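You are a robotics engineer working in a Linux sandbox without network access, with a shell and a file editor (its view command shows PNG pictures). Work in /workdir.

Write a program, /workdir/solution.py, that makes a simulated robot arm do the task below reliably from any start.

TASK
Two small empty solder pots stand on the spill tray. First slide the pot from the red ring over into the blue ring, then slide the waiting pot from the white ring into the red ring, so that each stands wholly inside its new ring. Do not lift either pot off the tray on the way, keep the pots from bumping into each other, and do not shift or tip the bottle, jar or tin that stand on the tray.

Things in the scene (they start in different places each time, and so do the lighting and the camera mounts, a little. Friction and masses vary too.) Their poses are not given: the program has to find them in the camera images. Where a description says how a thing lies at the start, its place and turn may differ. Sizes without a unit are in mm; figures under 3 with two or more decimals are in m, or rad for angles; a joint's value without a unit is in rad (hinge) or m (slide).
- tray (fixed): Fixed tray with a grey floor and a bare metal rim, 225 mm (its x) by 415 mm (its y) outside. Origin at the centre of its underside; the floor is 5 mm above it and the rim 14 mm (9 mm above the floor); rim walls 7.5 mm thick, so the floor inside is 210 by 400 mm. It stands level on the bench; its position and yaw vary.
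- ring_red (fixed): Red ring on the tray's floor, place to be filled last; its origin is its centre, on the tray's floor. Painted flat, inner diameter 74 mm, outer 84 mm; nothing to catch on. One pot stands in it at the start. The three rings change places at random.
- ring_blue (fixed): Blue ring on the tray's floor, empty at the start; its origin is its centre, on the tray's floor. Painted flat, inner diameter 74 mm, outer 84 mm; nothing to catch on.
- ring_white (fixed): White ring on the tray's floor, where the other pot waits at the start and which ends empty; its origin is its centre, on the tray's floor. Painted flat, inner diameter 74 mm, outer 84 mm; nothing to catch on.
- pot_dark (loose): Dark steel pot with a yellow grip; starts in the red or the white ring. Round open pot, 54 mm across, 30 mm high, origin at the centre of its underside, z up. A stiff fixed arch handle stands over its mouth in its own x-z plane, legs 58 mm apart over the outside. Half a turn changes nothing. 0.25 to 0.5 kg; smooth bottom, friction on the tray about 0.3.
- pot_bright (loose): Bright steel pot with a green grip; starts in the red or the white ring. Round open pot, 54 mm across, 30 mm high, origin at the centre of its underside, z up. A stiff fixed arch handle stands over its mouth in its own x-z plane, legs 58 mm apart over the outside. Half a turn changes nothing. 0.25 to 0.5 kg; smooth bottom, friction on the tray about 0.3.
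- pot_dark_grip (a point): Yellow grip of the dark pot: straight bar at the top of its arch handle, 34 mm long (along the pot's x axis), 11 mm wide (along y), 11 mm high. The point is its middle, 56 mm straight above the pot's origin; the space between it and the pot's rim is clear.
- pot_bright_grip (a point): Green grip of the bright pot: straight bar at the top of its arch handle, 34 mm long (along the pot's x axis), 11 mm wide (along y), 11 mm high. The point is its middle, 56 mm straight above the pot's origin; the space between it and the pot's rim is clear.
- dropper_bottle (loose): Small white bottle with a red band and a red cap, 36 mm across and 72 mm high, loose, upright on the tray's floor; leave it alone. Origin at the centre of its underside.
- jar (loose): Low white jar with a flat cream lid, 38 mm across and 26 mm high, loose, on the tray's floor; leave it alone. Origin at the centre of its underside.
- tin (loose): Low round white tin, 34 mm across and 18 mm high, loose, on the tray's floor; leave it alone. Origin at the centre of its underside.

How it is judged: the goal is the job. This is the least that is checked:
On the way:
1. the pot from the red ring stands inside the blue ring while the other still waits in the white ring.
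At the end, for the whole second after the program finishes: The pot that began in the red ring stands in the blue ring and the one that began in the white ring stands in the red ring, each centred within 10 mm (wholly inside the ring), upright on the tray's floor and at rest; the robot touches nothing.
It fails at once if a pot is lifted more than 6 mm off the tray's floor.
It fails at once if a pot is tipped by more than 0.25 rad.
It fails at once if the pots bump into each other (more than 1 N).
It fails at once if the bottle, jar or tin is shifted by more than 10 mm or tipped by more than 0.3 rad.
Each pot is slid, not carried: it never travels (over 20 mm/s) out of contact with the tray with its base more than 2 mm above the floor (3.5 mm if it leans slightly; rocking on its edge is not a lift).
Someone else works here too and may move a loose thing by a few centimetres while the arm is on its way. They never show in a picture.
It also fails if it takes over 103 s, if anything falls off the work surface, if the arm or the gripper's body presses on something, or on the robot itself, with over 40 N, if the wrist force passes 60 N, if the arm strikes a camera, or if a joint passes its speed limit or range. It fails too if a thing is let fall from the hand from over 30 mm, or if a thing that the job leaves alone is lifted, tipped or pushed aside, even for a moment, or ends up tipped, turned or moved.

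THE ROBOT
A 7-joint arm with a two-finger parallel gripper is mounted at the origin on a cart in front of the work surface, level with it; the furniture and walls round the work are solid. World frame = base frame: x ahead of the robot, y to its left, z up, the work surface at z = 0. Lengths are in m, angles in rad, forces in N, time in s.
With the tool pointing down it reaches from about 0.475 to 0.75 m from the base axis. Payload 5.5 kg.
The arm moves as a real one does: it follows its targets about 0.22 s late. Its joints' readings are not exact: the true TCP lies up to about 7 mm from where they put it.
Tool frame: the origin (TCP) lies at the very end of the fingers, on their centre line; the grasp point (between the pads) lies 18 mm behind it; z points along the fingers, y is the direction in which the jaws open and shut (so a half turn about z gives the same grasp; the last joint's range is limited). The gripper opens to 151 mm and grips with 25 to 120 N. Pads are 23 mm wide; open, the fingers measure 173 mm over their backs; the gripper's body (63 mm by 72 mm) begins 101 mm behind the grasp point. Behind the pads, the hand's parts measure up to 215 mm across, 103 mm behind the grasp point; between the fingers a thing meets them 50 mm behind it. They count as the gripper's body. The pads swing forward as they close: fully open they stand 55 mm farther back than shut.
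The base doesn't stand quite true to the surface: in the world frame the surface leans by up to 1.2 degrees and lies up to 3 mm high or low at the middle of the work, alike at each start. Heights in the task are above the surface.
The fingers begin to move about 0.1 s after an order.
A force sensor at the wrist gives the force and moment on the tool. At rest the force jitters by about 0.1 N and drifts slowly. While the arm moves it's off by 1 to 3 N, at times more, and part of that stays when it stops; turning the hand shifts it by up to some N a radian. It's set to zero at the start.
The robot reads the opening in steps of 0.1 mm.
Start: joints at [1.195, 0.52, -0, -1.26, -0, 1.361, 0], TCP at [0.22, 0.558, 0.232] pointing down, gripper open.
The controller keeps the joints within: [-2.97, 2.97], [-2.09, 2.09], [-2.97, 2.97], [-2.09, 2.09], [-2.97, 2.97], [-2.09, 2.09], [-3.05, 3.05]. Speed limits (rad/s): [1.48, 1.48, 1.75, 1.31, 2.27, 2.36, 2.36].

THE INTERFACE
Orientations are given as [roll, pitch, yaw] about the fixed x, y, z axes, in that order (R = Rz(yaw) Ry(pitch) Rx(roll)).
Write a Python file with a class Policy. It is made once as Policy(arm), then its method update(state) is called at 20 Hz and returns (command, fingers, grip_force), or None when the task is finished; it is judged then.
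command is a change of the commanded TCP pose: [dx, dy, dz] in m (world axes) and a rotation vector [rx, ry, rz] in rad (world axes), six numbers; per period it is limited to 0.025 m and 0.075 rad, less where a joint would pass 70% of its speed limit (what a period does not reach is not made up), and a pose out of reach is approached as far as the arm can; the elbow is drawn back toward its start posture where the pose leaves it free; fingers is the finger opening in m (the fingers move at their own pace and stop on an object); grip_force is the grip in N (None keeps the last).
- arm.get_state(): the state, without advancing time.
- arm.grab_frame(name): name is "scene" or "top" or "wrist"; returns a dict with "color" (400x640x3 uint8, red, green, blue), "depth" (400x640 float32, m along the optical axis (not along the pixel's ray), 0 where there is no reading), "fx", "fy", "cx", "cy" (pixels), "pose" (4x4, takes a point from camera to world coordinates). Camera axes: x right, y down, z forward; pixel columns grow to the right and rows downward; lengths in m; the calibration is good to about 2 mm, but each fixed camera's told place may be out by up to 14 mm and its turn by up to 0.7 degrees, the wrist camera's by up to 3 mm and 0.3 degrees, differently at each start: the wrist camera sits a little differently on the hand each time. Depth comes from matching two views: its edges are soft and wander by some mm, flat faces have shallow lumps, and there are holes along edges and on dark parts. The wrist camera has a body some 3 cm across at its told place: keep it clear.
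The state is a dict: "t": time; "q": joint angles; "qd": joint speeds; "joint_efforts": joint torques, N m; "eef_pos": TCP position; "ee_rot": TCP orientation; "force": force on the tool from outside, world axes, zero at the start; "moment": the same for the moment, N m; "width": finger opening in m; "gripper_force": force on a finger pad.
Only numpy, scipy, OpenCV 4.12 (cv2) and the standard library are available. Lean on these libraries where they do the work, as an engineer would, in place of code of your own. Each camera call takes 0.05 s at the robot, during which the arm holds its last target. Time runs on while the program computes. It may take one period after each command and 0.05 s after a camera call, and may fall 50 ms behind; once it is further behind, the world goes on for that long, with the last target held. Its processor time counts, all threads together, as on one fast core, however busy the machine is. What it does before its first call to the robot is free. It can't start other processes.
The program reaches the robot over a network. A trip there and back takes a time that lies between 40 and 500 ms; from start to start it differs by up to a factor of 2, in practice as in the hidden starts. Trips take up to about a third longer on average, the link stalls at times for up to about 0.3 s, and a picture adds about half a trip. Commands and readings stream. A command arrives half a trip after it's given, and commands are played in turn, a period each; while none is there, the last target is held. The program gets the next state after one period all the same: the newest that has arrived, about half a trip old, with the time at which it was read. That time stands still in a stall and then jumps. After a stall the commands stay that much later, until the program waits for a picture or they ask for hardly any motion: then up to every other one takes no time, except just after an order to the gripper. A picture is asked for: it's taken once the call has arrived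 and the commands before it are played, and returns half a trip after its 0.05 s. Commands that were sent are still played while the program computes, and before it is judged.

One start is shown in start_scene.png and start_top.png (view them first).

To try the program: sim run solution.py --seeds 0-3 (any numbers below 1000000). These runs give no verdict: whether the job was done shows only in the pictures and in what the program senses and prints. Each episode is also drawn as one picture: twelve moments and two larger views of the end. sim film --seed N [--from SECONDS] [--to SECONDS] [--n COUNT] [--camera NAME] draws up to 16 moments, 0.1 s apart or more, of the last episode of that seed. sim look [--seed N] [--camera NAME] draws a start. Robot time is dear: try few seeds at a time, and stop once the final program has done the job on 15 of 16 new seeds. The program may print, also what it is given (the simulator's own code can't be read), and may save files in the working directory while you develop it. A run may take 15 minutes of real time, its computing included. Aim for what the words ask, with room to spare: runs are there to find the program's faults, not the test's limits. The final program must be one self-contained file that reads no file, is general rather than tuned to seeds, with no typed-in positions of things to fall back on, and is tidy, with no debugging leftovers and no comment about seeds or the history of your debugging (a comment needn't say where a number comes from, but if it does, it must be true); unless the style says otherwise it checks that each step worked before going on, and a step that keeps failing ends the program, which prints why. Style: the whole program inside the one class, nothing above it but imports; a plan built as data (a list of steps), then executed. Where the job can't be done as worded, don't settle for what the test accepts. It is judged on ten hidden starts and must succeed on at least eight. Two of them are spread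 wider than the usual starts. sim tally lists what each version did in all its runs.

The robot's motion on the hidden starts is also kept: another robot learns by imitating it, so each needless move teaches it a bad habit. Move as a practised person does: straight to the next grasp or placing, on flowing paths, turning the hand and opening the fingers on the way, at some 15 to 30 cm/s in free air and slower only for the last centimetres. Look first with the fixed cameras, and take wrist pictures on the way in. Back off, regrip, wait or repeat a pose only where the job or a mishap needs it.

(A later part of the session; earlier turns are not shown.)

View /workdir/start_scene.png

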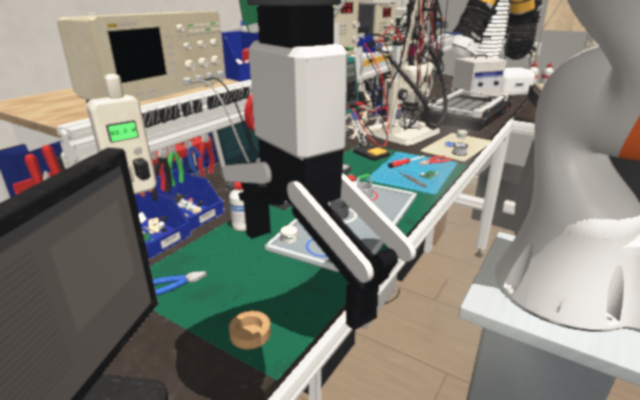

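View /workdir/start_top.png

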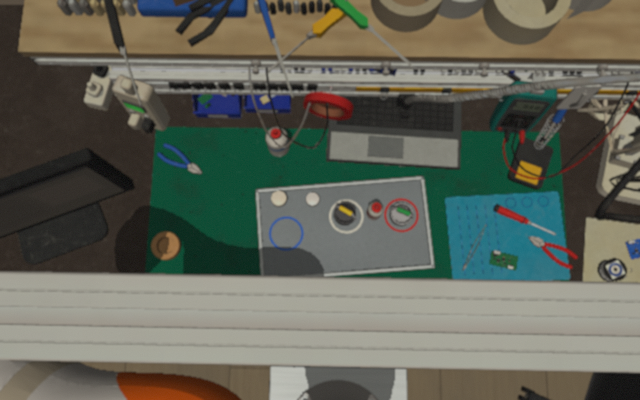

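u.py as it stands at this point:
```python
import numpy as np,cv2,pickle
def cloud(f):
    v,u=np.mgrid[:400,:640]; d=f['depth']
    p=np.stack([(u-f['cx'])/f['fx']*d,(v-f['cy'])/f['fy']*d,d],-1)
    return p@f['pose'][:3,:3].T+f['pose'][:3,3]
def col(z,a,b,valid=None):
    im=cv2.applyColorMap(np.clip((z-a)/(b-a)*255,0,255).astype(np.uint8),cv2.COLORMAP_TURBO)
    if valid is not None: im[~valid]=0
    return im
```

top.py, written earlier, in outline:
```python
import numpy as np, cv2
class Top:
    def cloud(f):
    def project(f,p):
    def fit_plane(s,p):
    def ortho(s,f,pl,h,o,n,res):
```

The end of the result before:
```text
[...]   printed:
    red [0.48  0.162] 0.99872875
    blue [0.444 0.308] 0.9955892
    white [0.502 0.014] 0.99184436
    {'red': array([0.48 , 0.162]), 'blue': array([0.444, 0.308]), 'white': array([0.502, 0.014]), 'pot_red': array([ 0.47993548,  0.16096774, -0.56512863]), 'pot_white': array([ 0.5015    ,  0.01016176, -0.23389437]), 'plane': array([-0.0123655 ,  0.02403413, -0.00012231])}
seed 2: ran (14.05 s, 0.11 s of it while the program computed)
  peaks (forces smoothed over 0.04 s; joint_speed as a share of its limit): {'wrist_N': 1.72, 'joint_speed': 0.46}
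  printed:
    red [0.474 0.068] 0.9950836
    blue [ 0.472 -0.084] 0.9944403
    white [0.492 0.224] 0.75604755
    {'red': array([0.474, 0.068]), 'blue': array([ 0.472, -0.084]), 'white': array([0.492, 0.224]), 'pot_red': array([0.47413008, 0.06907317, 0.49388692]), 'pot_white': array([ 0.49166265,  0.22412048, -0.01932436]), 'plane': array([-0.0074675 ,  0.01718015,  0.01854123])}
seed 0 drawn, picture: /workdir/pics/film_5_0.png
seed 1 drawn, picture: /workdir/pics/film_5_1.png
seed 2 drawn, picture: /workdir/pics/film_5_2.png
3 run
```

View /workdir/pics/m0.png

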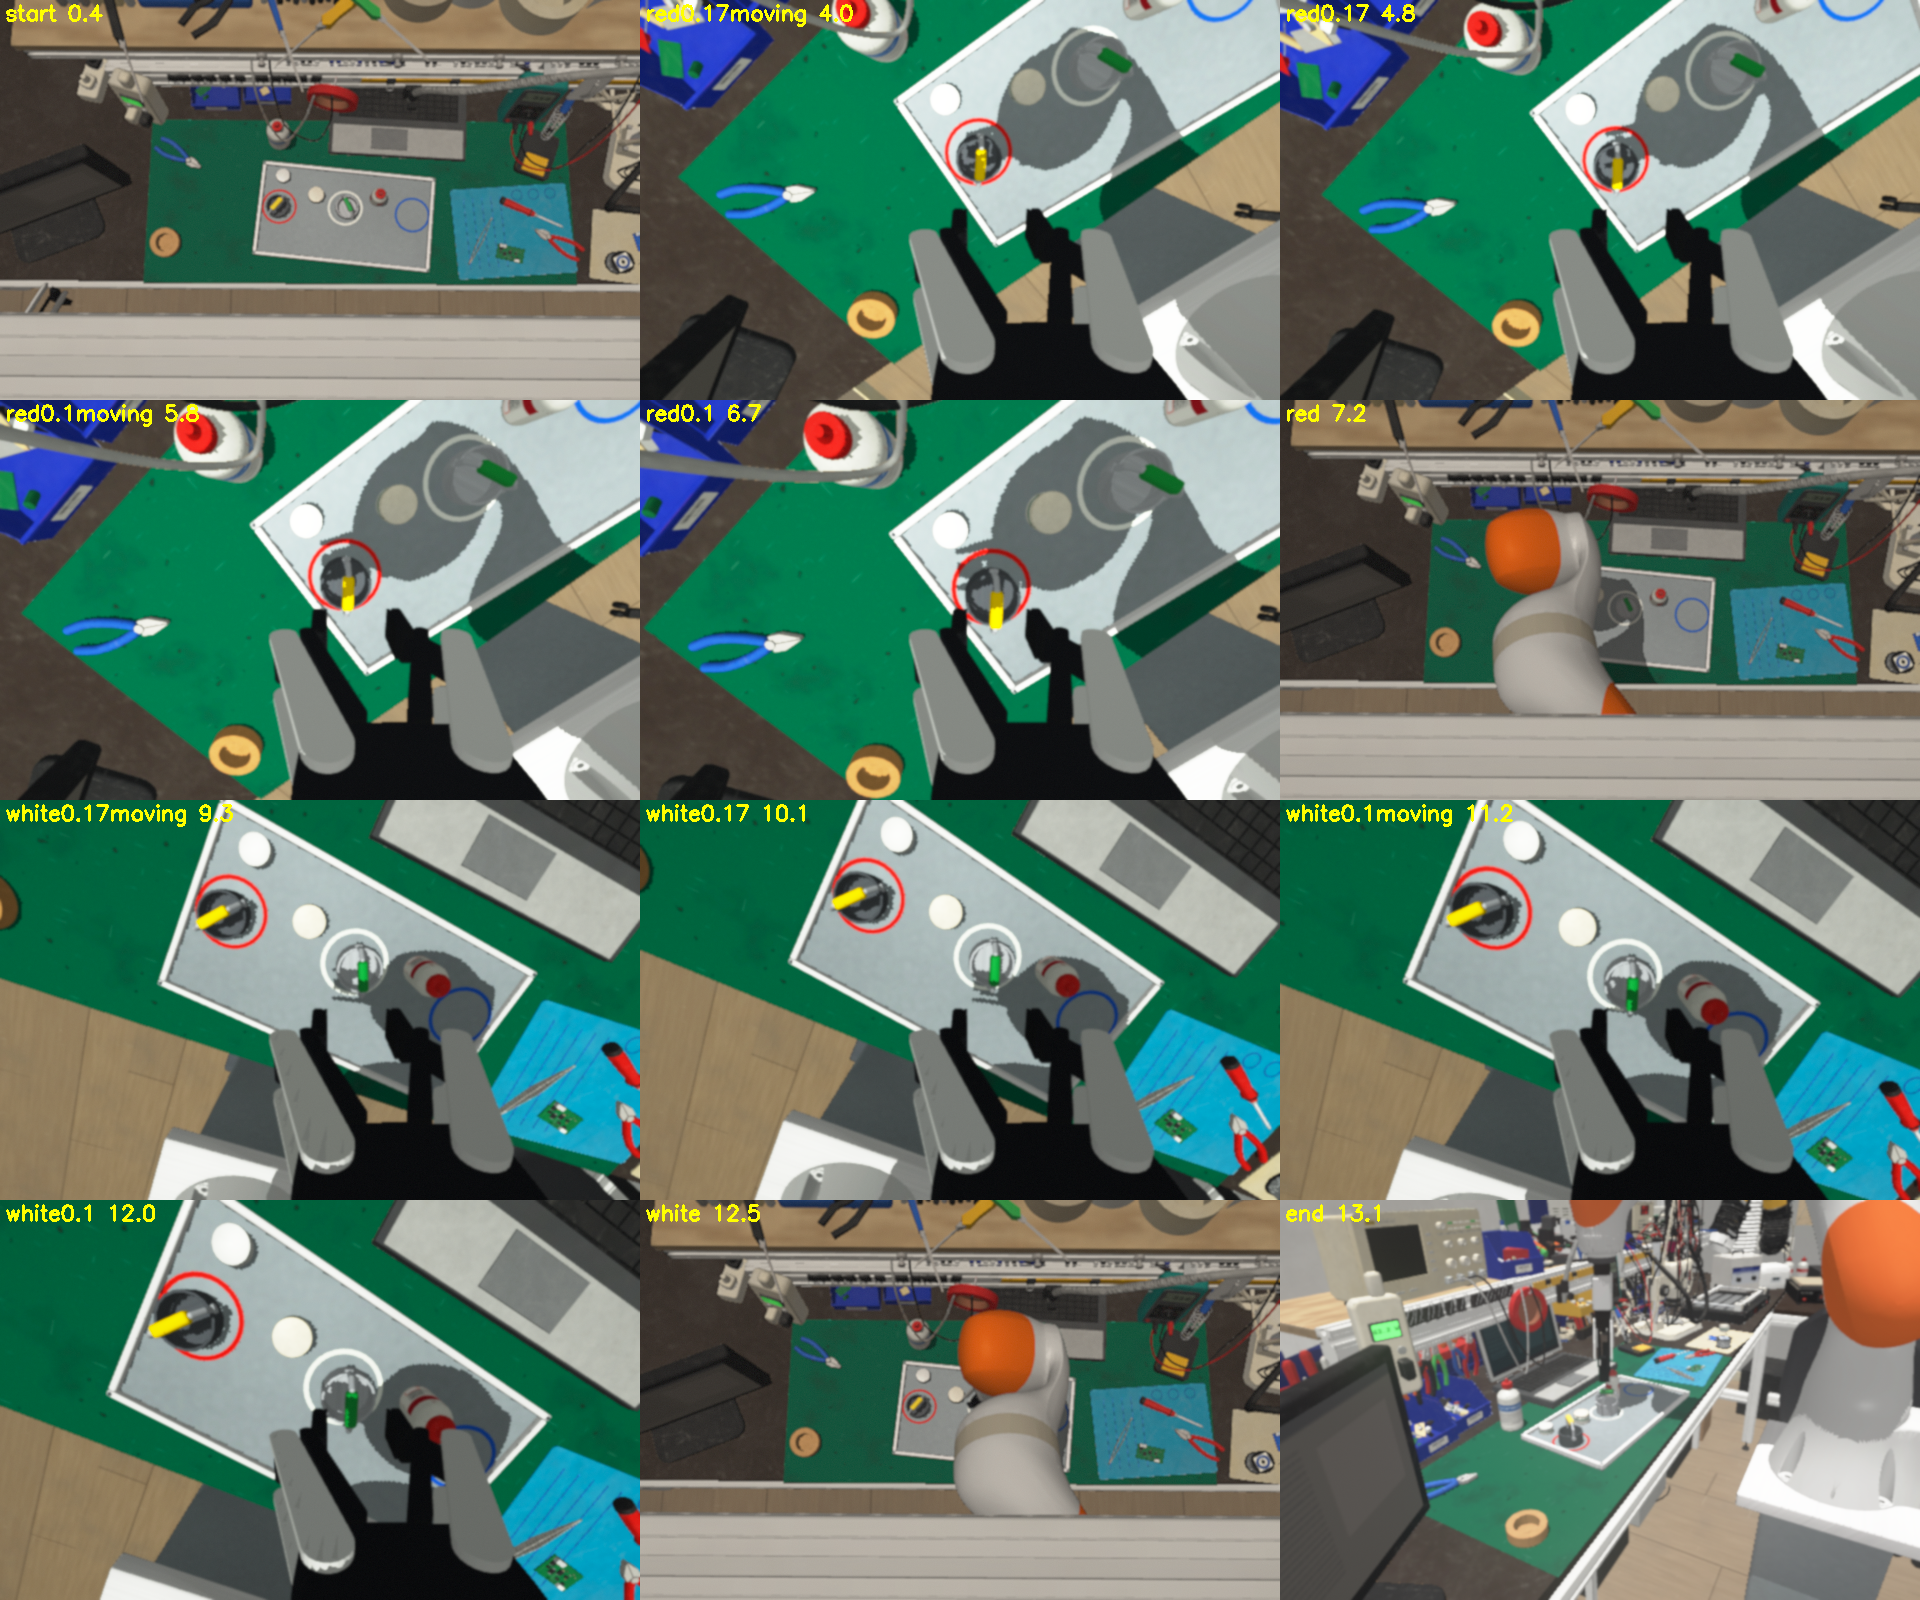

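```bash
cd /workdir; cat > v1.py <<'E'
from u import *
from top import Top
T=Top()
rows=[]
for k in range(3):
    d=pickle.load(open(f'data/p1_{k}.pkl','rb')); o=d['o']; c=(o['red']+o['blue']+o['white'])/3
    row=[];row2=[]
    for f in d['fr']:
        if f['name']=='scene':continue
        P=cloud(f); ok=f['depth']>0
        m=ok&(abs(P[...,0]-c[0]+.02)<.06)&(abs(P[...,1]-c[1])<.17)&(abs(P[...,2])<.03)
        p=P[m];pl=T.fit_plane(p); r=p[:,2]-np.c_[p[:,:2],np.ones(len(p))]@pl
        print(k,f['name'],f['tag'],pl[:2].round(4),'z at c %.4f'%(pl@[*c,1]),'sd %.4f'%r[abs(r)<.004].std(), f['pose'][:3,3].round(4))
        if f['tag'] in('red0.1','white0.17moving','white0.1'):
            row.append(col(P[...,2]-(P[...,:2]@pl[:2]+pl[2]),-.01,.07,ok))
    rows.append(np.hstack(row))
cv2.imwrite('pics/m.png',np.vstack(rows))
E
python v1.py
```

View /workdir/pics/m.png

View /workdir/pics/m2.png

```text
0 top start [0.0067 0.0133] z at c 0.0109 sd 0.0021 [0.3211 0.0559 1.3684]
0 wrist red0.17moving [0.0063 0.0204] z at c 0.0094 sd 0.0011 [0.5812 0.1257 0.3938]
0 wrist red0.17 [0.0064 0.0204] z at c 0.0094 sd 0.0010 [0.585  0.1147 0.3926]
0 wrist red0.1moving [0.0066 0.0204] z at c 0.0092 sd 0.0010 [0.5978 0.115  0.3513]
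0 wrist red0.1 [0.007  0.0206] z at c 0.0092 sd 0.0010 [0.606  0.1147 0.3226]
0 top red [-0.0082  0.0097] z at c 0.0106 sd 0.0021 [0.3211 0.0559 1.3684]
0 wrist white0.17moving [0.0021 0.0173] z at c 0.0105 sd 0.0011 [0.5746 0.0582 0.3877]
0 wrist white0.17 [0.0026 0.0168] z at c 0.0105 sd 0.0011 [0.5677 0.0529 0.3926]
0 wrist white0.1moving [0.0025 0.0171] z at c 0.0104 sd 0.0011 [0.5815 0.0529 0.3482]
0 wrist white0.1 [0.0028 0.0174] z at c 0.0103 sd 0.0011 [0.5887 0.0529 0.3226]
0 top white [0.0223 0.0391] z at c 0.0091 sd 0.0021 [0.3211 0.0559 1.3684]
1 top start [0.0058 0.0256] z at c 0.0013 sd 0.0021 [0.3109 0.0484 1.3576]
1 wrist red0.17moving [0.0056 0.0175] z at c 0.0121 sd 0.0011 [0.5454 0.1452 0.3939]
1 wrist red0.17 [0.0059 0.0173] z at c 0.0121 sd 0.0011 [0.5493 0.1331 0.3926]
1 wrist red0.1moving [0.0063 0.0173] z at c 0.0120 sd 0.0011 [0.5629 0.1334 0.3489]
1 wrist red0.1 [0.007  0.0171] z at c 0.0120 sd 0.0011 [0.5703 0.1331 0.3226]
1 top red [0.0266 0.0275] z at c 0.0023 sd 0.0021 [0.3109 0.0484 1.3576]
1 wrist white0.17moving [0.0041 0.015 ] z at c 0.0122 sd 0.0010 [0.5757 0.0295 0.3831]
1 wrist white0.17 [0.0035 0.0146] z at c 0.0123 sd 0.0010 [0.575  0.0132 0.3926]
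1 wrist white0.1moving [0.0046 0.0144] z at c 0.0122 sd 0.0010 [0.5878 0.0133 0.3518]
1 wrist white0.1 [0.005 0.014] z at c 0.0122 sd 0.0010 [0.596  0.0132 0.3226]
1 top white [-0.0238  0.0086] z at c 0.0014 sd 0.0021 [0.3109 0.0484 1.3576]
2 top start [0.0008 0.0167] z at c 0.0188 sd 0.0021 [0.3045 0.0365 1.3953]
2 wrist red0.17moving [0.0042 0.014 ] z at c 0.0109 sd 0.0011 [0.5173 0.143  0.3936]
2 wrist red0.17 [0.0032 0.0135] z at c 0.0109 sd 0.0011 [0.5217 0.1343 0.3926]
2 wrist red0.1moving [0.0047 0.0139] z at c 0.0106 sd 0.0011 [0.5344 0.1345 0.352 ]
2 wrist red0.1 [0.0043 0.014 ] z at c 0.0105 sd 0.0011 [0.5427 0.1342 0.3227]
2 top red [-0.0216  0.0111] z at c 0.0195 sd 0.0021 [0.3045 0.0365 1.3953]
2 wrist white0.17moving [0.0011 0.0148] z at c 0.0109 sd 0.0011 [0.5618 0.2334 0.3836]
2 wrist white0.17 [0.0005 0.0152] z at c 0.0109 sd 0.0011 [0.5624 0.2472 0.3926]
2 wrist white0.1moving [0.0005 0.0156] z at c 0.0107 sd 0.0011 [0.5751 0.2475 0.3517]
2 wrist white0.1 [-0.0005  0.016 ] z at c 0.0106 sd 0.0011 [0.5834 0.2472 0.3226]
2 top white [-0.0043  0.0165] z at c 0.0190 sd 0.0021 [0.3045 0.0365 1.3953]
```

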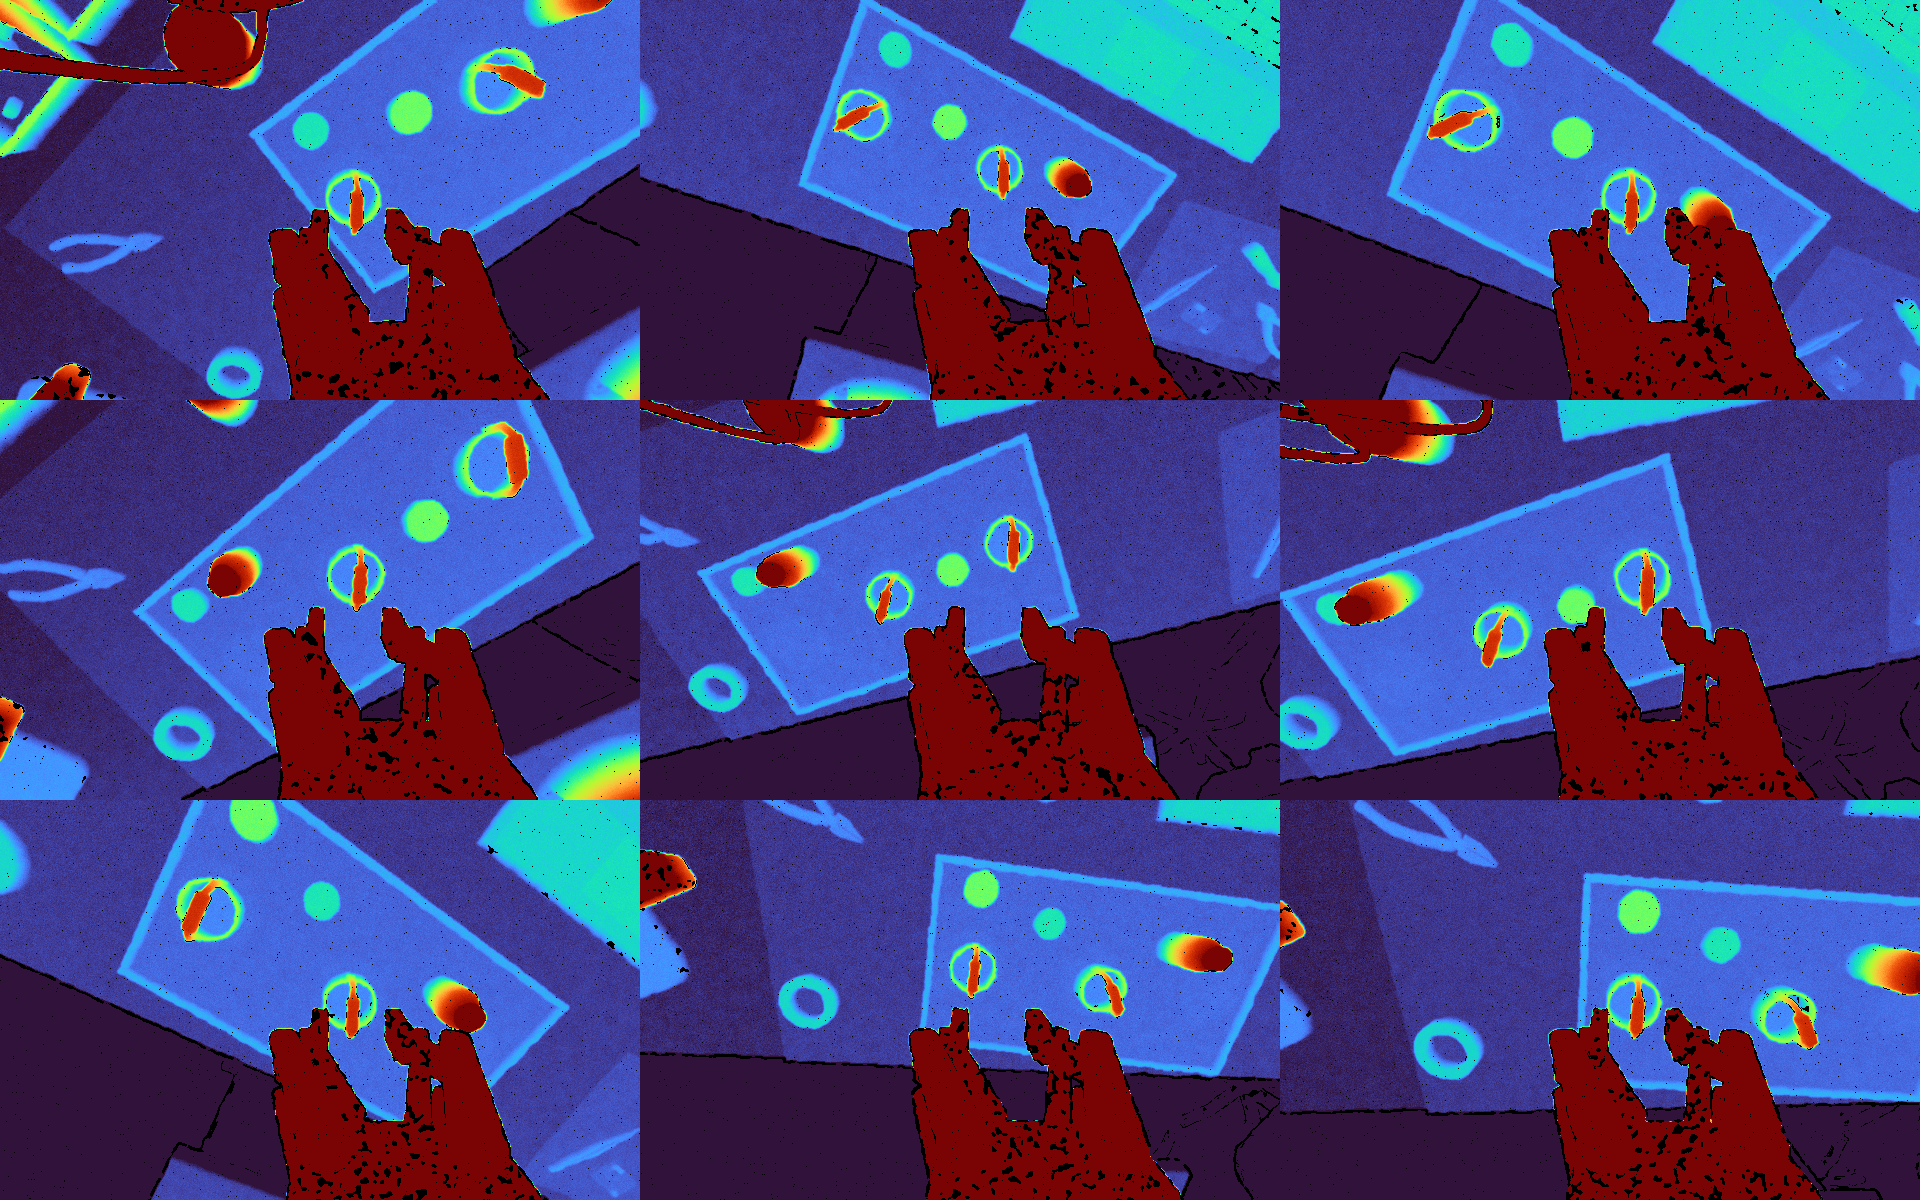

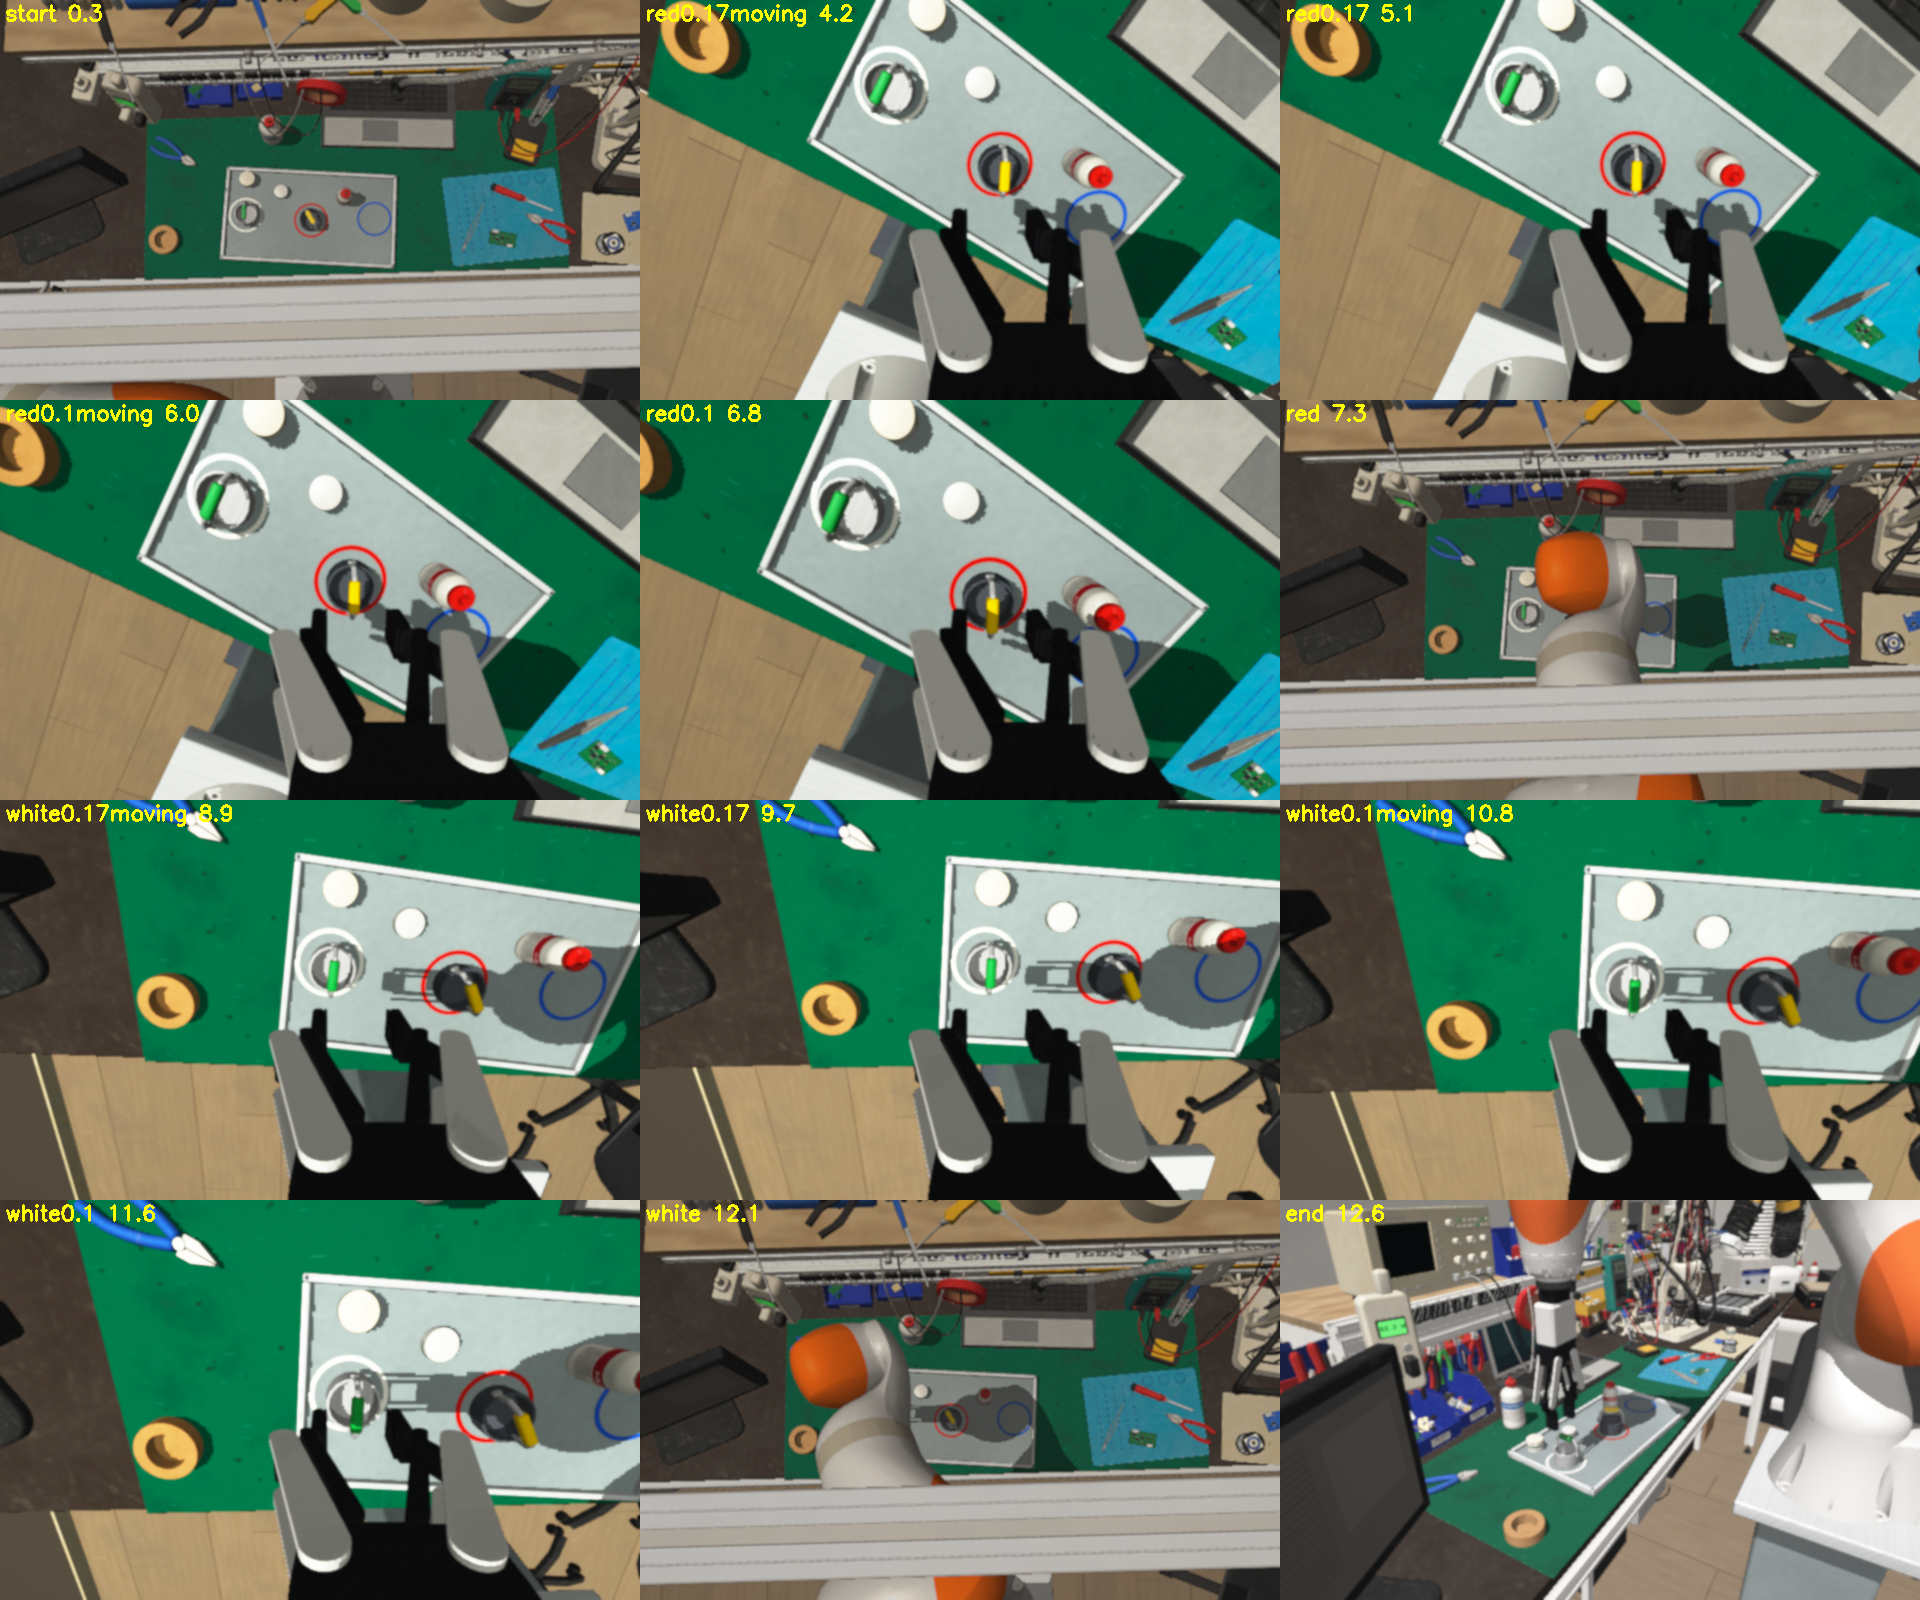

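```bash
cd /workdir; cat > v2.py <<'E'
from u import *
from scipy.spatial.transform import Rotation as R
np.set_printoptions(precision=4,suppress=True,linewidth=200)
allp=[]
for k in range(3):
    d=pickle.load(open(f'data/p1_{k}.pkl','rb'))
    if k==0:
        for i,(st,c) in enumerate(d['log'][:125]):
            print(i,'%.3f'%st['t'],c,st['eef_pos'],'%.3f'%st['ee_rot'][2],'%.4f'%st['width'],st['force'].round(1))
    for f in d['fr']:
        if f['name']=='wrist':
            P=cloud(f); D=f['depth']; g=cv2.morphologyEx(D,cv2.MORPH_GRADIENT,np.ones((3,3)))
            P=P[(D>0)&(g<.012)]
            if 'moving' not in f['tag']:
                T=(P-f['st']['eef_pos'])@R.from_euler('xyz',f['st']['ee_rot']).as_matrix()
                hand=(abs(T[:,0])<.06)&(abs(T[:,1])<.11)&(T[:,2]<.005); allp.append(P[~hand])
    if k==0:
        T=T[hand]
        for z in np.arange(0,.1,.005):
            m=(-T[:,2]>z)&(-T[:,2]<z+.005)
            if m.sum()>5: print('hand',round(z,3),np.percentile(T[m,1],[1,99]),np.percentile(T[m,0],[1,99]))
    f=d['fr'][-1];P=cloud(f); D=f['depth']; g=cv2.morphologyEx(D,cv2.MORPH_GRADIENT,np.ones((3,3)));P=P[(D>0)&(g<.02)]; allp.append(P[P[:,0]>.62])
P=np.vstack(allp)
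for z in np.arange(.1,.7,.05):
    print(round(z,2),[ (lambda x: round(float(np.sort(x)[5]),3) if len(x)>5 else None)(P[(P[:,2]>z)&(P[:,2]<z+.05)&(P[:,1]>y)&(P[:,1]<y+.1)&(P[:,0]>.45),0]) for y in np.arange(-.3,.5,.1)])
E
python v2.py
```

```text
0 0.000 [0.2204 0.5578 0.232  1.1934] [0.2202 0.5581 0.232 ] 1.195 0.1508 [0. 0. 0.]
1 0.483 [0.2211 0.5568 0.2318 1.1888] [0.2202 0.5581 0.232 ] 1.195 0.1508 [ 0.  -0.1 -0.1]
2 0.533 [0.2222 0.5552 0.2316 1.1811] [0.2202 0.5581 0.232 ] 1.195 0.1508 [-0.1  0.1  0. ]
3 0.567 [0.2238 0.553  0.2312 1.1706] [0.2202 0.5581 0.232 ] 1.195 0.1508 [-0.  -0.2 -0.1]
4 0.642 [0.2257 0.5502 0.2308 1.1574] [0.2202 0.5581 0.232 ] 1.195 0.1508 [-0.1  0.   0.1]
5 0.683 [0.228  0.5469 0.2303 1.1415] [0.2202 0.5581 0.232 ] 1.195 0.1508 [-0.  -0.1  0.1]
6 0.733 [0.2307 0.543  0.2297 1.123 ] [0.2202 0.5581 0.232 ] 1.195 0.1508 [-0.1  0.  -0.1]
7 0.767 [0.2338 0.5386 0.229  1.1021] [0.2202 0.5581 0.232 ] 1.195 0.1508 [-0.1 -0.  -0. ]
8 0.800 [0.2372 0.5337 0.2282 1.0788] [0.2202 0.5581 0.232 ] 1.195 0.1508 [-0.1  0.1  0.2]
9 0.850 [0.2409 0.5283 0.2274 1.0534] [0.2202 0.5581 0.232 ] 1.195 0.1508 [-0.  -0.   0.1]
10 0.933 [0.245  0.5225 0.2265 1.0258] [0.2204 0.5578 0.2319] 1.193 0.1446 [-0.3  0.2 -0.4]
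11 0.983 [0.2493 0.5163 0.2256 0.9962] [0.2208 0.5572 0.2318] 1.191 0.1388 [-0.5  0.2 -0.3]
12 1.042 [0.2539 0.5097 0.2245 0.9646] [0.2216 0.5561 0.2317] 1.185 0.1307 [-0.2  0.8  0.3]
13 1.075 [0.2588 0.5027 0.2235 0.9313] [0.2223 0.5551 0.2315] 1.181 0.1257 [-0.5  1.1  0.1]
14 1.125 [0.2639 0.4953 0.2223 0.8963] [0.2235 0.5533 0.2312] 1.172 0.1173 [-0.5  1.  -0.1]
15 1.158 [0.2693 0.4876 0.2211 0.8596] [0.2246 0.5519 0.231 ] 1.165 0.1113 [-0.1  0.7 -0. ]
16 1.233 [0.2748 0.4796 0.2199 0.8215] [0.2275 0.5477 0.2304] 1.145 0.0965 [-0.3  0.9 -0.2]
17 1.267 [0.2806 0.4713 0.2186 0.782 ] [0.2291 0.5455 0.23  ] 1.135 0.0896 [-0.7  0.8 -0.2]
18 1.308 [0.2866 0.4627 0.2173 0.7413] [0.2313 0.5424 0.2296] 1.120 0.0819 [-1.7  1.  -0.6]
19 1.392 [0.2927 0.4539 0.2159 0.6993] [0.2363 0.5352 0.2285] 1.086 0.0685 [-0.2  1.5 -0.6]
20 1.408 [0.299  0.4448 0.2145 0.6563] [0.2375 0.5336 0.2282] 1.078 0.0659 [-0.4  1.6 -0.8]
21 1.458 [0.3054 0.4356 0.2131 0.6124] [0.2411 0.5285 0.2274] 1.054 0.0578 [-0.1  0.3 -0.8]
22 1.508 [0.312  0.4261 0.2117 0.5676] [0.245  0.523  0.2266] 1.027 0.0498 [ 0.7  1.  -0.5]
23 1.575 [0.3186 0.4166 0.2102 0.522 ] [0.2507 0.5149 0.2253] 0.989 0.0450 [-0.6  0.8 -0.1]
24 1.642 [0.3254 0.4068 0.2087 0.4758] [0.2569 0.5062 0.224 ] 0.947 0.0450 [0.6 0.5 1.9]
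25 1.692 [0.3322 0.397  0.2072 0.4291] [0.2619 0.4991 0.2229] 0.914 0.0450 [ 0.2 -0.2 -0.6]
26 1.733 [0.3391 0.3871 0.2056 0.382 ] [0.266  0.4932 0.222 ] 0.886 0.0450 [ 1.6  0.5 -0.1]
27 1.758 [0.3461 0.3771 0.2041 0.3345] [0.2684 0.4898 0.2215] 0.869 0.0450 [ 0.2  0.6 -0.9]
28 1.825 [0.353  0.3671 0.2026 0.2868] [0.275  0.4805 0.22  ] 0.825 0.0450 [0.2 0.6 0.2]
29 1.883 [0.36  0.357 0.201 0.239] [0.2811 0.4718 0.2187] 0.783 0.0450 [ 0.9  0.  -0.4]
30 1.933 [0.367  0.347  0.1995 0.1913] [0.2866 0.4638 0.2175] 0.746 0.0450 [1.7 0.3 0.5]
31 1.975 [0.374  0.3369 0.1979 0.1436] [0.2915 0.4569 0.2164] 0.713 0.0450 [ 0.4 -0.9 -0. ]
32 2.042 [0.3809 0.327  0.1964 0.0961] [0.2996 0.4455 0.2146] 0.658 0.0450 [ 1.9  0.3 -0.2]
33 2.067 [0.3878 0.317  0.1948 0.049 ] [0.3027 0.441  0.2139] 0.637 0.0450 [ 1.  -0.8 -0.4]
34 2.108 [0.3947 0.3072 0.1933 0.0023] [0.308  0.4335 0.2128] 0.601 0.0450 [0.7 0.2 0.4]
35 2.183 [ 0.4014  0.2975  0.1918 -0.0439] [0.3178 0.4195 0.2106] 0.535 0.0450 [-0.5  0.  -0.7]
36 2.208 [ 0.4081  0.2879  0.1903 -0.0895] [0.3211 0.4148 0.2099] 0.512 0.0450 [-1.  -0.6  0.2]
37 2.258 [ 0.4146  0.2785  0.1889 -0.1343] [0.3279 0.4052 0.2084] 0.466 0.0450 [1.7 0.3 1.2]
38 2.325 [ 0.4211  0.2692  0.1875 -0.1782] [0.3369 0.3923 0.2064] 0.405 0.0450 [1.3 0.9 0.8]
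39 2.375 [ 0.4273  0.2602  0.1861 -0.2212] [0.3438 0.3824 0.2049] 0.358 0.0450 [-0.  -1.1  0. ]
40 2.425 [ 0.4335  0.2514  0.1847 -0.2632] [0.3507 0.3725 0.2033] 0.311 0.0450 [ 1.3 -0.5 -1.2]
41 2.467 [ 0.4394  0.2428  0.1834 -0.3039] [0.3564 0.3643 0.202 ] 0.271 0.0450 [ 1.1 -0.3  0.1]
42 2.492 [ 0.4452  0.2345  0.1821 -0.3434] [0.3599 0.3593 0.2013] 0.248 0.0450 [-0.2 -0.7 -0.6]
43 2.583 [ 0.4508  0.2265  0.1809 -0.3816] [0.3726 0.3411 0.1984] 0.161 0.0450 [ 0.7 -1.2  0.3]
44 2.608 [ 0.4561  0.2188  0.1797 -0.4182] [0.376  0.3361 0.1977] 0.137 0.0450 [ 1.  -1.6 -0.6]
45 2.658 [ 0.4613  0.2114  0.1786 -0.4532] [0.3829 0.3263 0.1961] 0.090 0.0450 [ 1.7 -1.2 -0.2]
46 2.733 [ 0.4661  0.2044  0.1775 -0.4866] [0.3931 0.3116 0.1939] 0.020 0.0450 [ 2.5 -0.3 -1.9]
47 2.742 [ 0.4708  0.1977  0.1764 -0.5181] [0.3942 0.31   0.1936] 0.013 0.0450 [ 2.2  0.2 -1.9]
48 2.792 [ 0.4751  0.1915  0.1755 -0.5477] [0.4009 0.3004 0.1922] -0.033 0.0450 [ 2.1 -1.1 -1.2]
49 2.892 [ 0.4791  0.1857  0.1746 -0.5753] [0.4139 0.2815 0.1892] -0.123 0.0450 [ 1.5 -3.2  0.7]
50 2.933 [ 0.4829  0.1803  0.1738 -0.6008] [0.4192 0.2738 0.188 ] -0.159 0.0450 [ 1.7 -1.1  0.1]
51 2.958 [ 0.4863  0.1755  0.173  -0.624 ] [0.4223 0.2693 0.1873] -0.181 0.0450 [ 1.1 -1.7  0.8]
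52 3.042 [ 0.4893  0.1711  0.1723 -0.6449] [0.4325 0.2545 0.1851] -0.251 0.0450 [ 1.3 -2.2  1.3]
53 3.083 [ 0.492   0.1672  0.1717 -0.6634] [0.4374 0.2474 0.184 ] -0.285 0.0450 [ 2.5 -0.4  1. ]
54 3.133 [ 0.4943  0.1638  0.1712 -0.6793] [0.4432 0.239  0.1827] -0.325 0.0450 [ 1.4 -2.1 -0.2]
55 3.167 [ 0.4963  0.161   0.1708 -0.6926] [0.4469 0.2336 0.1819] -0.350 0.0450 [ 0.9 -2.4 -0.9]
56 3.225 [ 0.4978  0.1588  0.1704 -0.7031] [0.4532 0.2245 0.1805] -0.393 0.0450 [ 1.5 -3.8  0.3]
57 3.283 [ 0.4989  0.1572  0.1702 -0.7107] [0.4591 0.2158 0.1791] -0.435 0.0450 [ 2.3 -3.  -0.3]
58 3.333 [ 0.4996  0.1562  0.1701 -0.7153] [0.464  0.2087 0.1781] -0.468 0.0450 [ 2.2 -3.5 -0.9]
59 3.392 [ 0.4998  0.1559  0.17   -0.7169] [0.4692 0.2011 0.1769] -0.504 0.0450 [ 0.8 -3.1  0.3]
60 3.425 [ 0.4998  0.1559  0.17   -0.7169] [0.472  0.1969 0.1763] -0.524 0.0450 [ 0.9 -2.7  0.6]
61 4.050 [ 0.4998  0.1559  0.17   -0.7169] [0.499  0.1571 0.1702] -0.711 0.0450 [ 1.3 -2.7 -0. ]
62 4.092 [ 0.4998  0.1559  0.17   -0.7169] [0.4992 0.1568 0.1701] -0.713 0.0450 [ 1.2 -2.7 -0. ]
63 4.142 [ 0.4998  0.1559  0.17   -0.7169] [0.4994 0.1565 0.1701] -0.714 0.0450 [ 1.1 -3.  -0.2]
64 4.192 [ 0.4998  0.1559  0.17   -0.7169] [0.4996 0.1563 0.1701] -0.715 0.0450 [ 1.2 -2.8 -0.1]
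65 4.242 [ 0.4998  0.1559  0.17   -0.7169] [0.4997 0.1561 0.17  ] -0.716 0.0450 [ 1.2 -2.5  0.1]
66 4.267 [ 0.5006  0.1559  0.1676 -0.7169] [0.4997 0.1561 0.17  ] -0.716 0.0450 [ 1.3 -2.6  0. ]
67 4.900 [ 0.5025  0.1559  0.1612 -0.7169] [0.4998 0.1559 0.17  ] -0.717 0.0450 [ 1.2 -2.5 -0.1]
68 4.950 [ 0.5053  0.1559  0.1519 -0.7169] [0.4998 0.1559 0.17  ] -0.717 0.0450 [ 1.2 -2.5 -0.1]
69 5.000 [ 0.5086  0.1559  0.1408 -0.7169] [0.4998 0.1559 0.17  ] -0.717 0.0450 [ 1.1 -2.5 -0. ]
70 5.042 [ 0.5121  0.1559  0.1292 -0.7169] [0.4998 0.1559 0.17  ] -0.717 0.0450 [ 1.1 -2.7 -0.1]
71 5.075 [ 0.5154  0.1559  0.1181 -0.7169] [0.4999 0.1559 0.17  ] -0.717 0.0450 [ 1.2 -2.7 -0.2]
72 5.125 [ 0.5182  0.1559  0.1088 -0.7169] [0.4998 0.1559 0.17  ] -0.717 0.0450 [ 0.8 -2.5 -0.2]
73 5.183 [ 0.5201  0.1559  0.1024 -0.7169] [0.4998 0.1559 0.17  ] -0.717 0.0450 [ 1.2 -2.5 -0.2]
74 5.208 [ 0.5208  0.1559  0.1    -0.7169] [0.4998 0.1559 0.17  ] -0.717 0.0450 [ 1.1 -2.6 -0.1]
75 5.258 [ 0.5208  0.1559  0.1    -0.7169] [0.4999 0.156  0.1698] -0.717 0.0450 [ 1.1 -2.7  0.4]
76 5.883 [ 0.5208  0.1559  0.1    -0.7169] [0.5193 0.1559 0.1053] -0.717 0.0450 [ 1.5 -3.2 -0.1]
77 5.933 [ 0.5208  0.1559  0.1    -0.7169] [0.5198 0.1559 0.1036] -0.717 0.0450 [ 1.9 -2.5 -0.1]
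78 5.983 [ 0.5208  0.1559  0.1    -0.7169] [0.5201 0.1559 0.1024] -0.717 0.0450 [ 1.5 -2.6 -0. ]
79 6.042 [ 0.5208  0.1559  0.1    -0.7169] [0.5204 0.1559 0.1015] -0.717 0.0450 [ 1.5 -2.7 -0. ]
80 6.100 [ 0.5208  0.1559  0.1    -0.7169] [0.5206 0.1558 0.101 ] -0.717 0.0450 [ 1.3 -2.4 -0. ]
81 6.133 [ 0.5208  0.1554  0.1002 -0.7131] [0.5206 0.1559 0.1007] -0.717 0.0450 [ 1.  -2.6 -0.2]
82 7.275 [ 0.5205  0.1538  0.1009 -0.702 ] [0.5208 0.1559 0.1   ] -0.717 0.0450 [ 1.3 -2.6 -0.1]
83 7.333 [ 0.5202  0.1513  0.102  -0.6841] [0.5208 0.1559 0.1   ] -0.717 0.0450 [ 1.2 -2.5 -0.1]
84 7.375 [ 0.5197  0.1479  0.1034 -0.6599] [0.5208 0.1559 0.1   ] -0.717 0.0450 [ 1.5 -2.6 -0.1]
85 7.425 [ 0.5191  0.1436  0.1052 -0.63  ] [0.5208 0.1559 0.1   ] -0.717 0.0450 [ 1.2 -2.6 -0.2]
86 7.475 [ 0.5183  0.1387  0.1073 -0.5949] [0.5208 0.1559 0.1   ] -0.717 0.0450 [ 1.3 -2.6 -0.1]
87 7.483 [ 0.5175  0.1331  0.1097 -0.5551] [0.5208 0.1559 0.1   ] -0.717 0.0450 [ 1.3 -2.5 -0.1]
88 7.533 [ 0.5166  0.1269  0.1123 -0.5111] [0.5208 0.1559 0.1   ] -0.717 0.0450 [ 1.2 -2.6 -0. ]
89 7.592 [ 0.5156  0.1201  0.1151 -0.4634] [0.5208 0.1559 0.1   ] -0.717 0.0450 [ 1.2 -2.6 -0. ]
90 7.675 [ 0.5146  0.113   0.1181 -0.4127] [0.5208 0.1558 0.1   ] -0.716 0.0450 [ 1.  -2.3 -0.1]
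91 7.717 [ 0.5135  0.1054  0.1213 -0.3593] [0.5207 0.1555 0.1002] -0.714 0.0450 [ 1.4 -2.1 -0.3]
92 7.767 [ 0.5124  0.0976  0.1246 -0.3038] [0.5206 0.1549 0.1004] -0.709 0.0450 [ 1.2 -1.8 -0.2]
93 7.817 [ 0.5112  0.0896  0.128  -0.2468] [0.5205 0.1537 0.1009] -0.701 0.0450 [ 1.6 -1.4 -0.5]
94 7.867 [ 0.51    0.0814  0.1315 -0.1887] [0.5202 0.1519 0.1017] -0.688 0.0450 [ 1.6 -1.8  0.1]
95 7.917 [ 0.5088  0.0731  0.135  -0.1301] [0.5198 0.1494 0.1027] -0.670 0.0450 [ 1.1 -0.3  0.5]
96 7.983 [ 0.5076  0.0648  0.1385 -0.0716] [0.5192 0.145  0.1046] -0.638 0.0450 [ 0.3 -2.2 -0.4]
97 8.033 [ 0.5064  0.0566  0.142  -0.0135] [0.5186 0.1408 0.1063] -0.609 0.0450 [ 1.2 -2.3 -0.9]
98 8.083 [0.5053 0.0486 0.1454 0.0435] [0.518  0.1361 0.1084] -0.575 0.0450 [ 1.5 -1.   0.1]
99 8.133 [0.5041 0.0408 0.1487 0.099 ] [0.5172 0.1306 0.1107] -0.537 0.0450 [ 0.8 -2.2 -0.4]
100 8.167 [0.503  0.0332 0.1519 0.1524] [0.5167 0.1267 0.1123] -0.509 0.0450 [ 0.2 -1.8  0.2]
101 8.233 [0.502  0.0261 0.1549 0.2031] [0.5155 0.1182 0.1159] -0.449 0.0450 [ 1.3 -1.5  0.7]
102 8.283 [0.501  0.0193 0.1577 0.2508] [0.5146 0.1113 0.1188] -0.400 0.0450 [ 2.3 -1.6 -0.8]
103 8.333 [0.5001 0.0131 0.1603 0.2948] [0.5136 0.1041 0.1219] -0.349 0.0450 [ 1.7 -3.6  0.7]
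104 8.375 [0.4993 0.0075 0.1627 0.3346] [0.5127 0.0978 0.1246] -0.305 0.0450 [ 1.  -3.1 -0.1]
105 8.408 [0.4986 0.0026 0.1648 0.3697] [0.512  0.0927 0.1267] -0.268 0.0450 [ 1.5 -2.1  0.3]
106 8.450 [ 0.498  -0.0017  0.1666  0.3996] [0.5111 0.0861 0.1295] -0.222 0.0450 [-0.1 -2.   0.3]
107 8.525 [ 0.4975 -0.0051  0.168   0.4238] [0.5095 0.0742 0.1346] -0.138 0.0450 [ 1.3 -0.  -0.8]
108 8.583 [ 0.4971 -0.0076  0.1691  0.4417] [0.5081 0.0649 0.1385] -0.072 0.0450 [ 1.6 -1.4 -1.3]
109 8.608 [ 0.4969 -0.0092  0.1698  0.4528] [0.5076 0.0609 0.1402] -0.044 0.0450 [ 1.4 -3.  -1.6]
110 8.650 [ 0.4968 -0.0097  0.17    0.4566] [0.5066 0.0544 0.1429] 0.002 0.0450 [ 1.3 -4.1 -1.5]
111 8.725 [ 0.4968 -0.0097  0.17    0.4566] [0.505  0.0429 0.1478] 0.083 0.0450 [ 2.7 -1.3  1.1]
112 9.342 [ 0.4968 -0.0097  0.17    0.4566] [ 0.4971 -0.0081  0.1693] 0.445 0.0450 [ 1.4 -0.6 -0. ]
113 9.392 [ 0.4968 -0.0097  0.17    0.4566] [ 0.497  -0.0086  0.1695] 0.448 0.0450 [ 0.8 -0.7  0.2]
114 9.408 [ 0.4968 -0.0097  0.17    0.4566] [ 0.497  -0.0088  0.1696] 0.449 0.0450 [ 1.  -0.7  0.4]
115 9.450 [ 0.4968 -0.0097  0.17    0.4566] [ 0.4969 -0.009   0.1697] 0.451 0.0450 [ 1.1 -0.6  0. ]
116 9.533 [ 0.4968 -0.0097  0.17    0.4566] [ 0.4969 -0.0094  0.1699] 0.454 0.0450 [ 1.3 -0.7 -0.3]
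117 9.583 [ 0.4975 -0.0097  0.1676  0.4566] [ 0.4968 -0.0095  0.1699] 0.455 0.0450 [ 1.2 -0.6 -0.1]
118 10.183 [ 0.4994 -0.0097  0.1612  0.4566] [ 0.4968 -0.0097  0.17  ] 0.457 0.0450 [ 1.1 -0.7 -0.2]
119 10.242 [ 0.5022 -0.0097  0.1519  0.4566] [ 0.4968 -0.0097  0.17  ] 0.457 0.0450 [ 1.1 -0.7 -0. ]
120 10.275 [ 0.5055 -0.0097  0.1408  0.4566] [ 0.4968 -0.0097  0.17  ] 0.457 0.0450 [ 1.1 -0.8  0. ]
121 10.325 [ 0.509  -0.0097  0.1292  0.4566] [ 0.4968 -0.0097  0.17  ] 0.457 0.0450 [ 1.1 -0.6  0. ]
122 10.392 [ 0.5123 -0.0097  0.1181  0.4566] [ 0.4968 -0.0097  0.17  ] 0.457 0.0450 [ 1.1 -0.6 -0.3]
123 10.442 [ 0.5151 -0.0097  0.1088  0.4566] [ 0.4968 -0.0097  0.17  ] 0.457 0.0450 [ 1.1 -0.6  0. ]
124 10.475 [ 0.5171 -0.0097  0.1024  0.4566] [ 0.4968 -0.0097  0.17  ] 0.457 0.0450 [ 1.1 -0.8 -0. ]
hand 0.01 [-0.0303  0.0291] [-0.008   0.0111]
hand 0.015 [-0.0308  0.0294] [-0.0088  0.0112]
hand 0.02 [-0.0317  0.0241] [-0.0089  0.0109]
hand 0.025 [-0.0316  0.0233] [-0.0083  0.011 ]
hand 0.03 [-0.0314  0.0302] [-0.0079  0.011 ]
hand 0.035 [-0.0313  0.0301] [-0.0106  0.0108]
hand 0.04 [-0.0318  0.0298] [-0.0108  0.0111]
hand 0.045 [-0.0341  0.0364] [-0.0112  0.0121]
hand 0.05 [-0.0358  0.041 ] [-0.0044  0.0124]
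hand 0.055 [-0.0385  0.0416] [0.0041 0.0123]
hand 0.06 [-0.0346  0.0431] [0.0037 0.0126]
hand 0.065 [-0.0521  0.0495] [-0.0192  0.0199]
hand 0.07 [-0.0526  0.0518] [-0.0191  0.0198]
hand 0.075 [-0.0519  0.0507] [-0.0196  0.02  ]
hand 0.08 [-0.0507  0.0487] [-0.0197  0.0201]
hand 0.085 [-0.0489  0.0478] [-0.0197  0.0201]
hand 0.09 [-0.0476  0.0468] [-0.0193  0.02  ]
hand 0.095 [-0.0465  0.0453] [-0.0194  0.0202]
0.1 [0.854, 0.865, 0.865, 0.642, 0.642, 0.843, None, 0.552]
0.15 [None, None, 0.878, 0.643, 0.642, 0.844, 1.004, 0.553]
0.2 [0.716, 0.672, 0.672, 0.661, 0.65, 0.719, 0.633, 0.632]
0.25 [0.707, 0.681, 0.672, 0.668, 0.662, 0.707, 0.633, 0.633]
0.3 [0.718, 0.673, 0.719, 0.707, 0.692, 0.705, 0.657, 0.658]
0.35 [0.765, 0.674, 0.744, 0.76, 0.757, 0.765, 0.661, 0.667]
0.4 [0.778, 0.806, None, 0.764, 0.759, 0.767, 0.765, 1.079]
0.45 [1.002, 1.063, 1.063, 0.775, 0.765, 0.764, 0.764, None]
0.5 [None, None, None, None, None, None, None, None]
0.55 [None, None, None, None, None, None, None, None]
0.6 [None, None, None, None, None, None, None, None]
0.65 [None, None, None, None, None, None, None, None]
```

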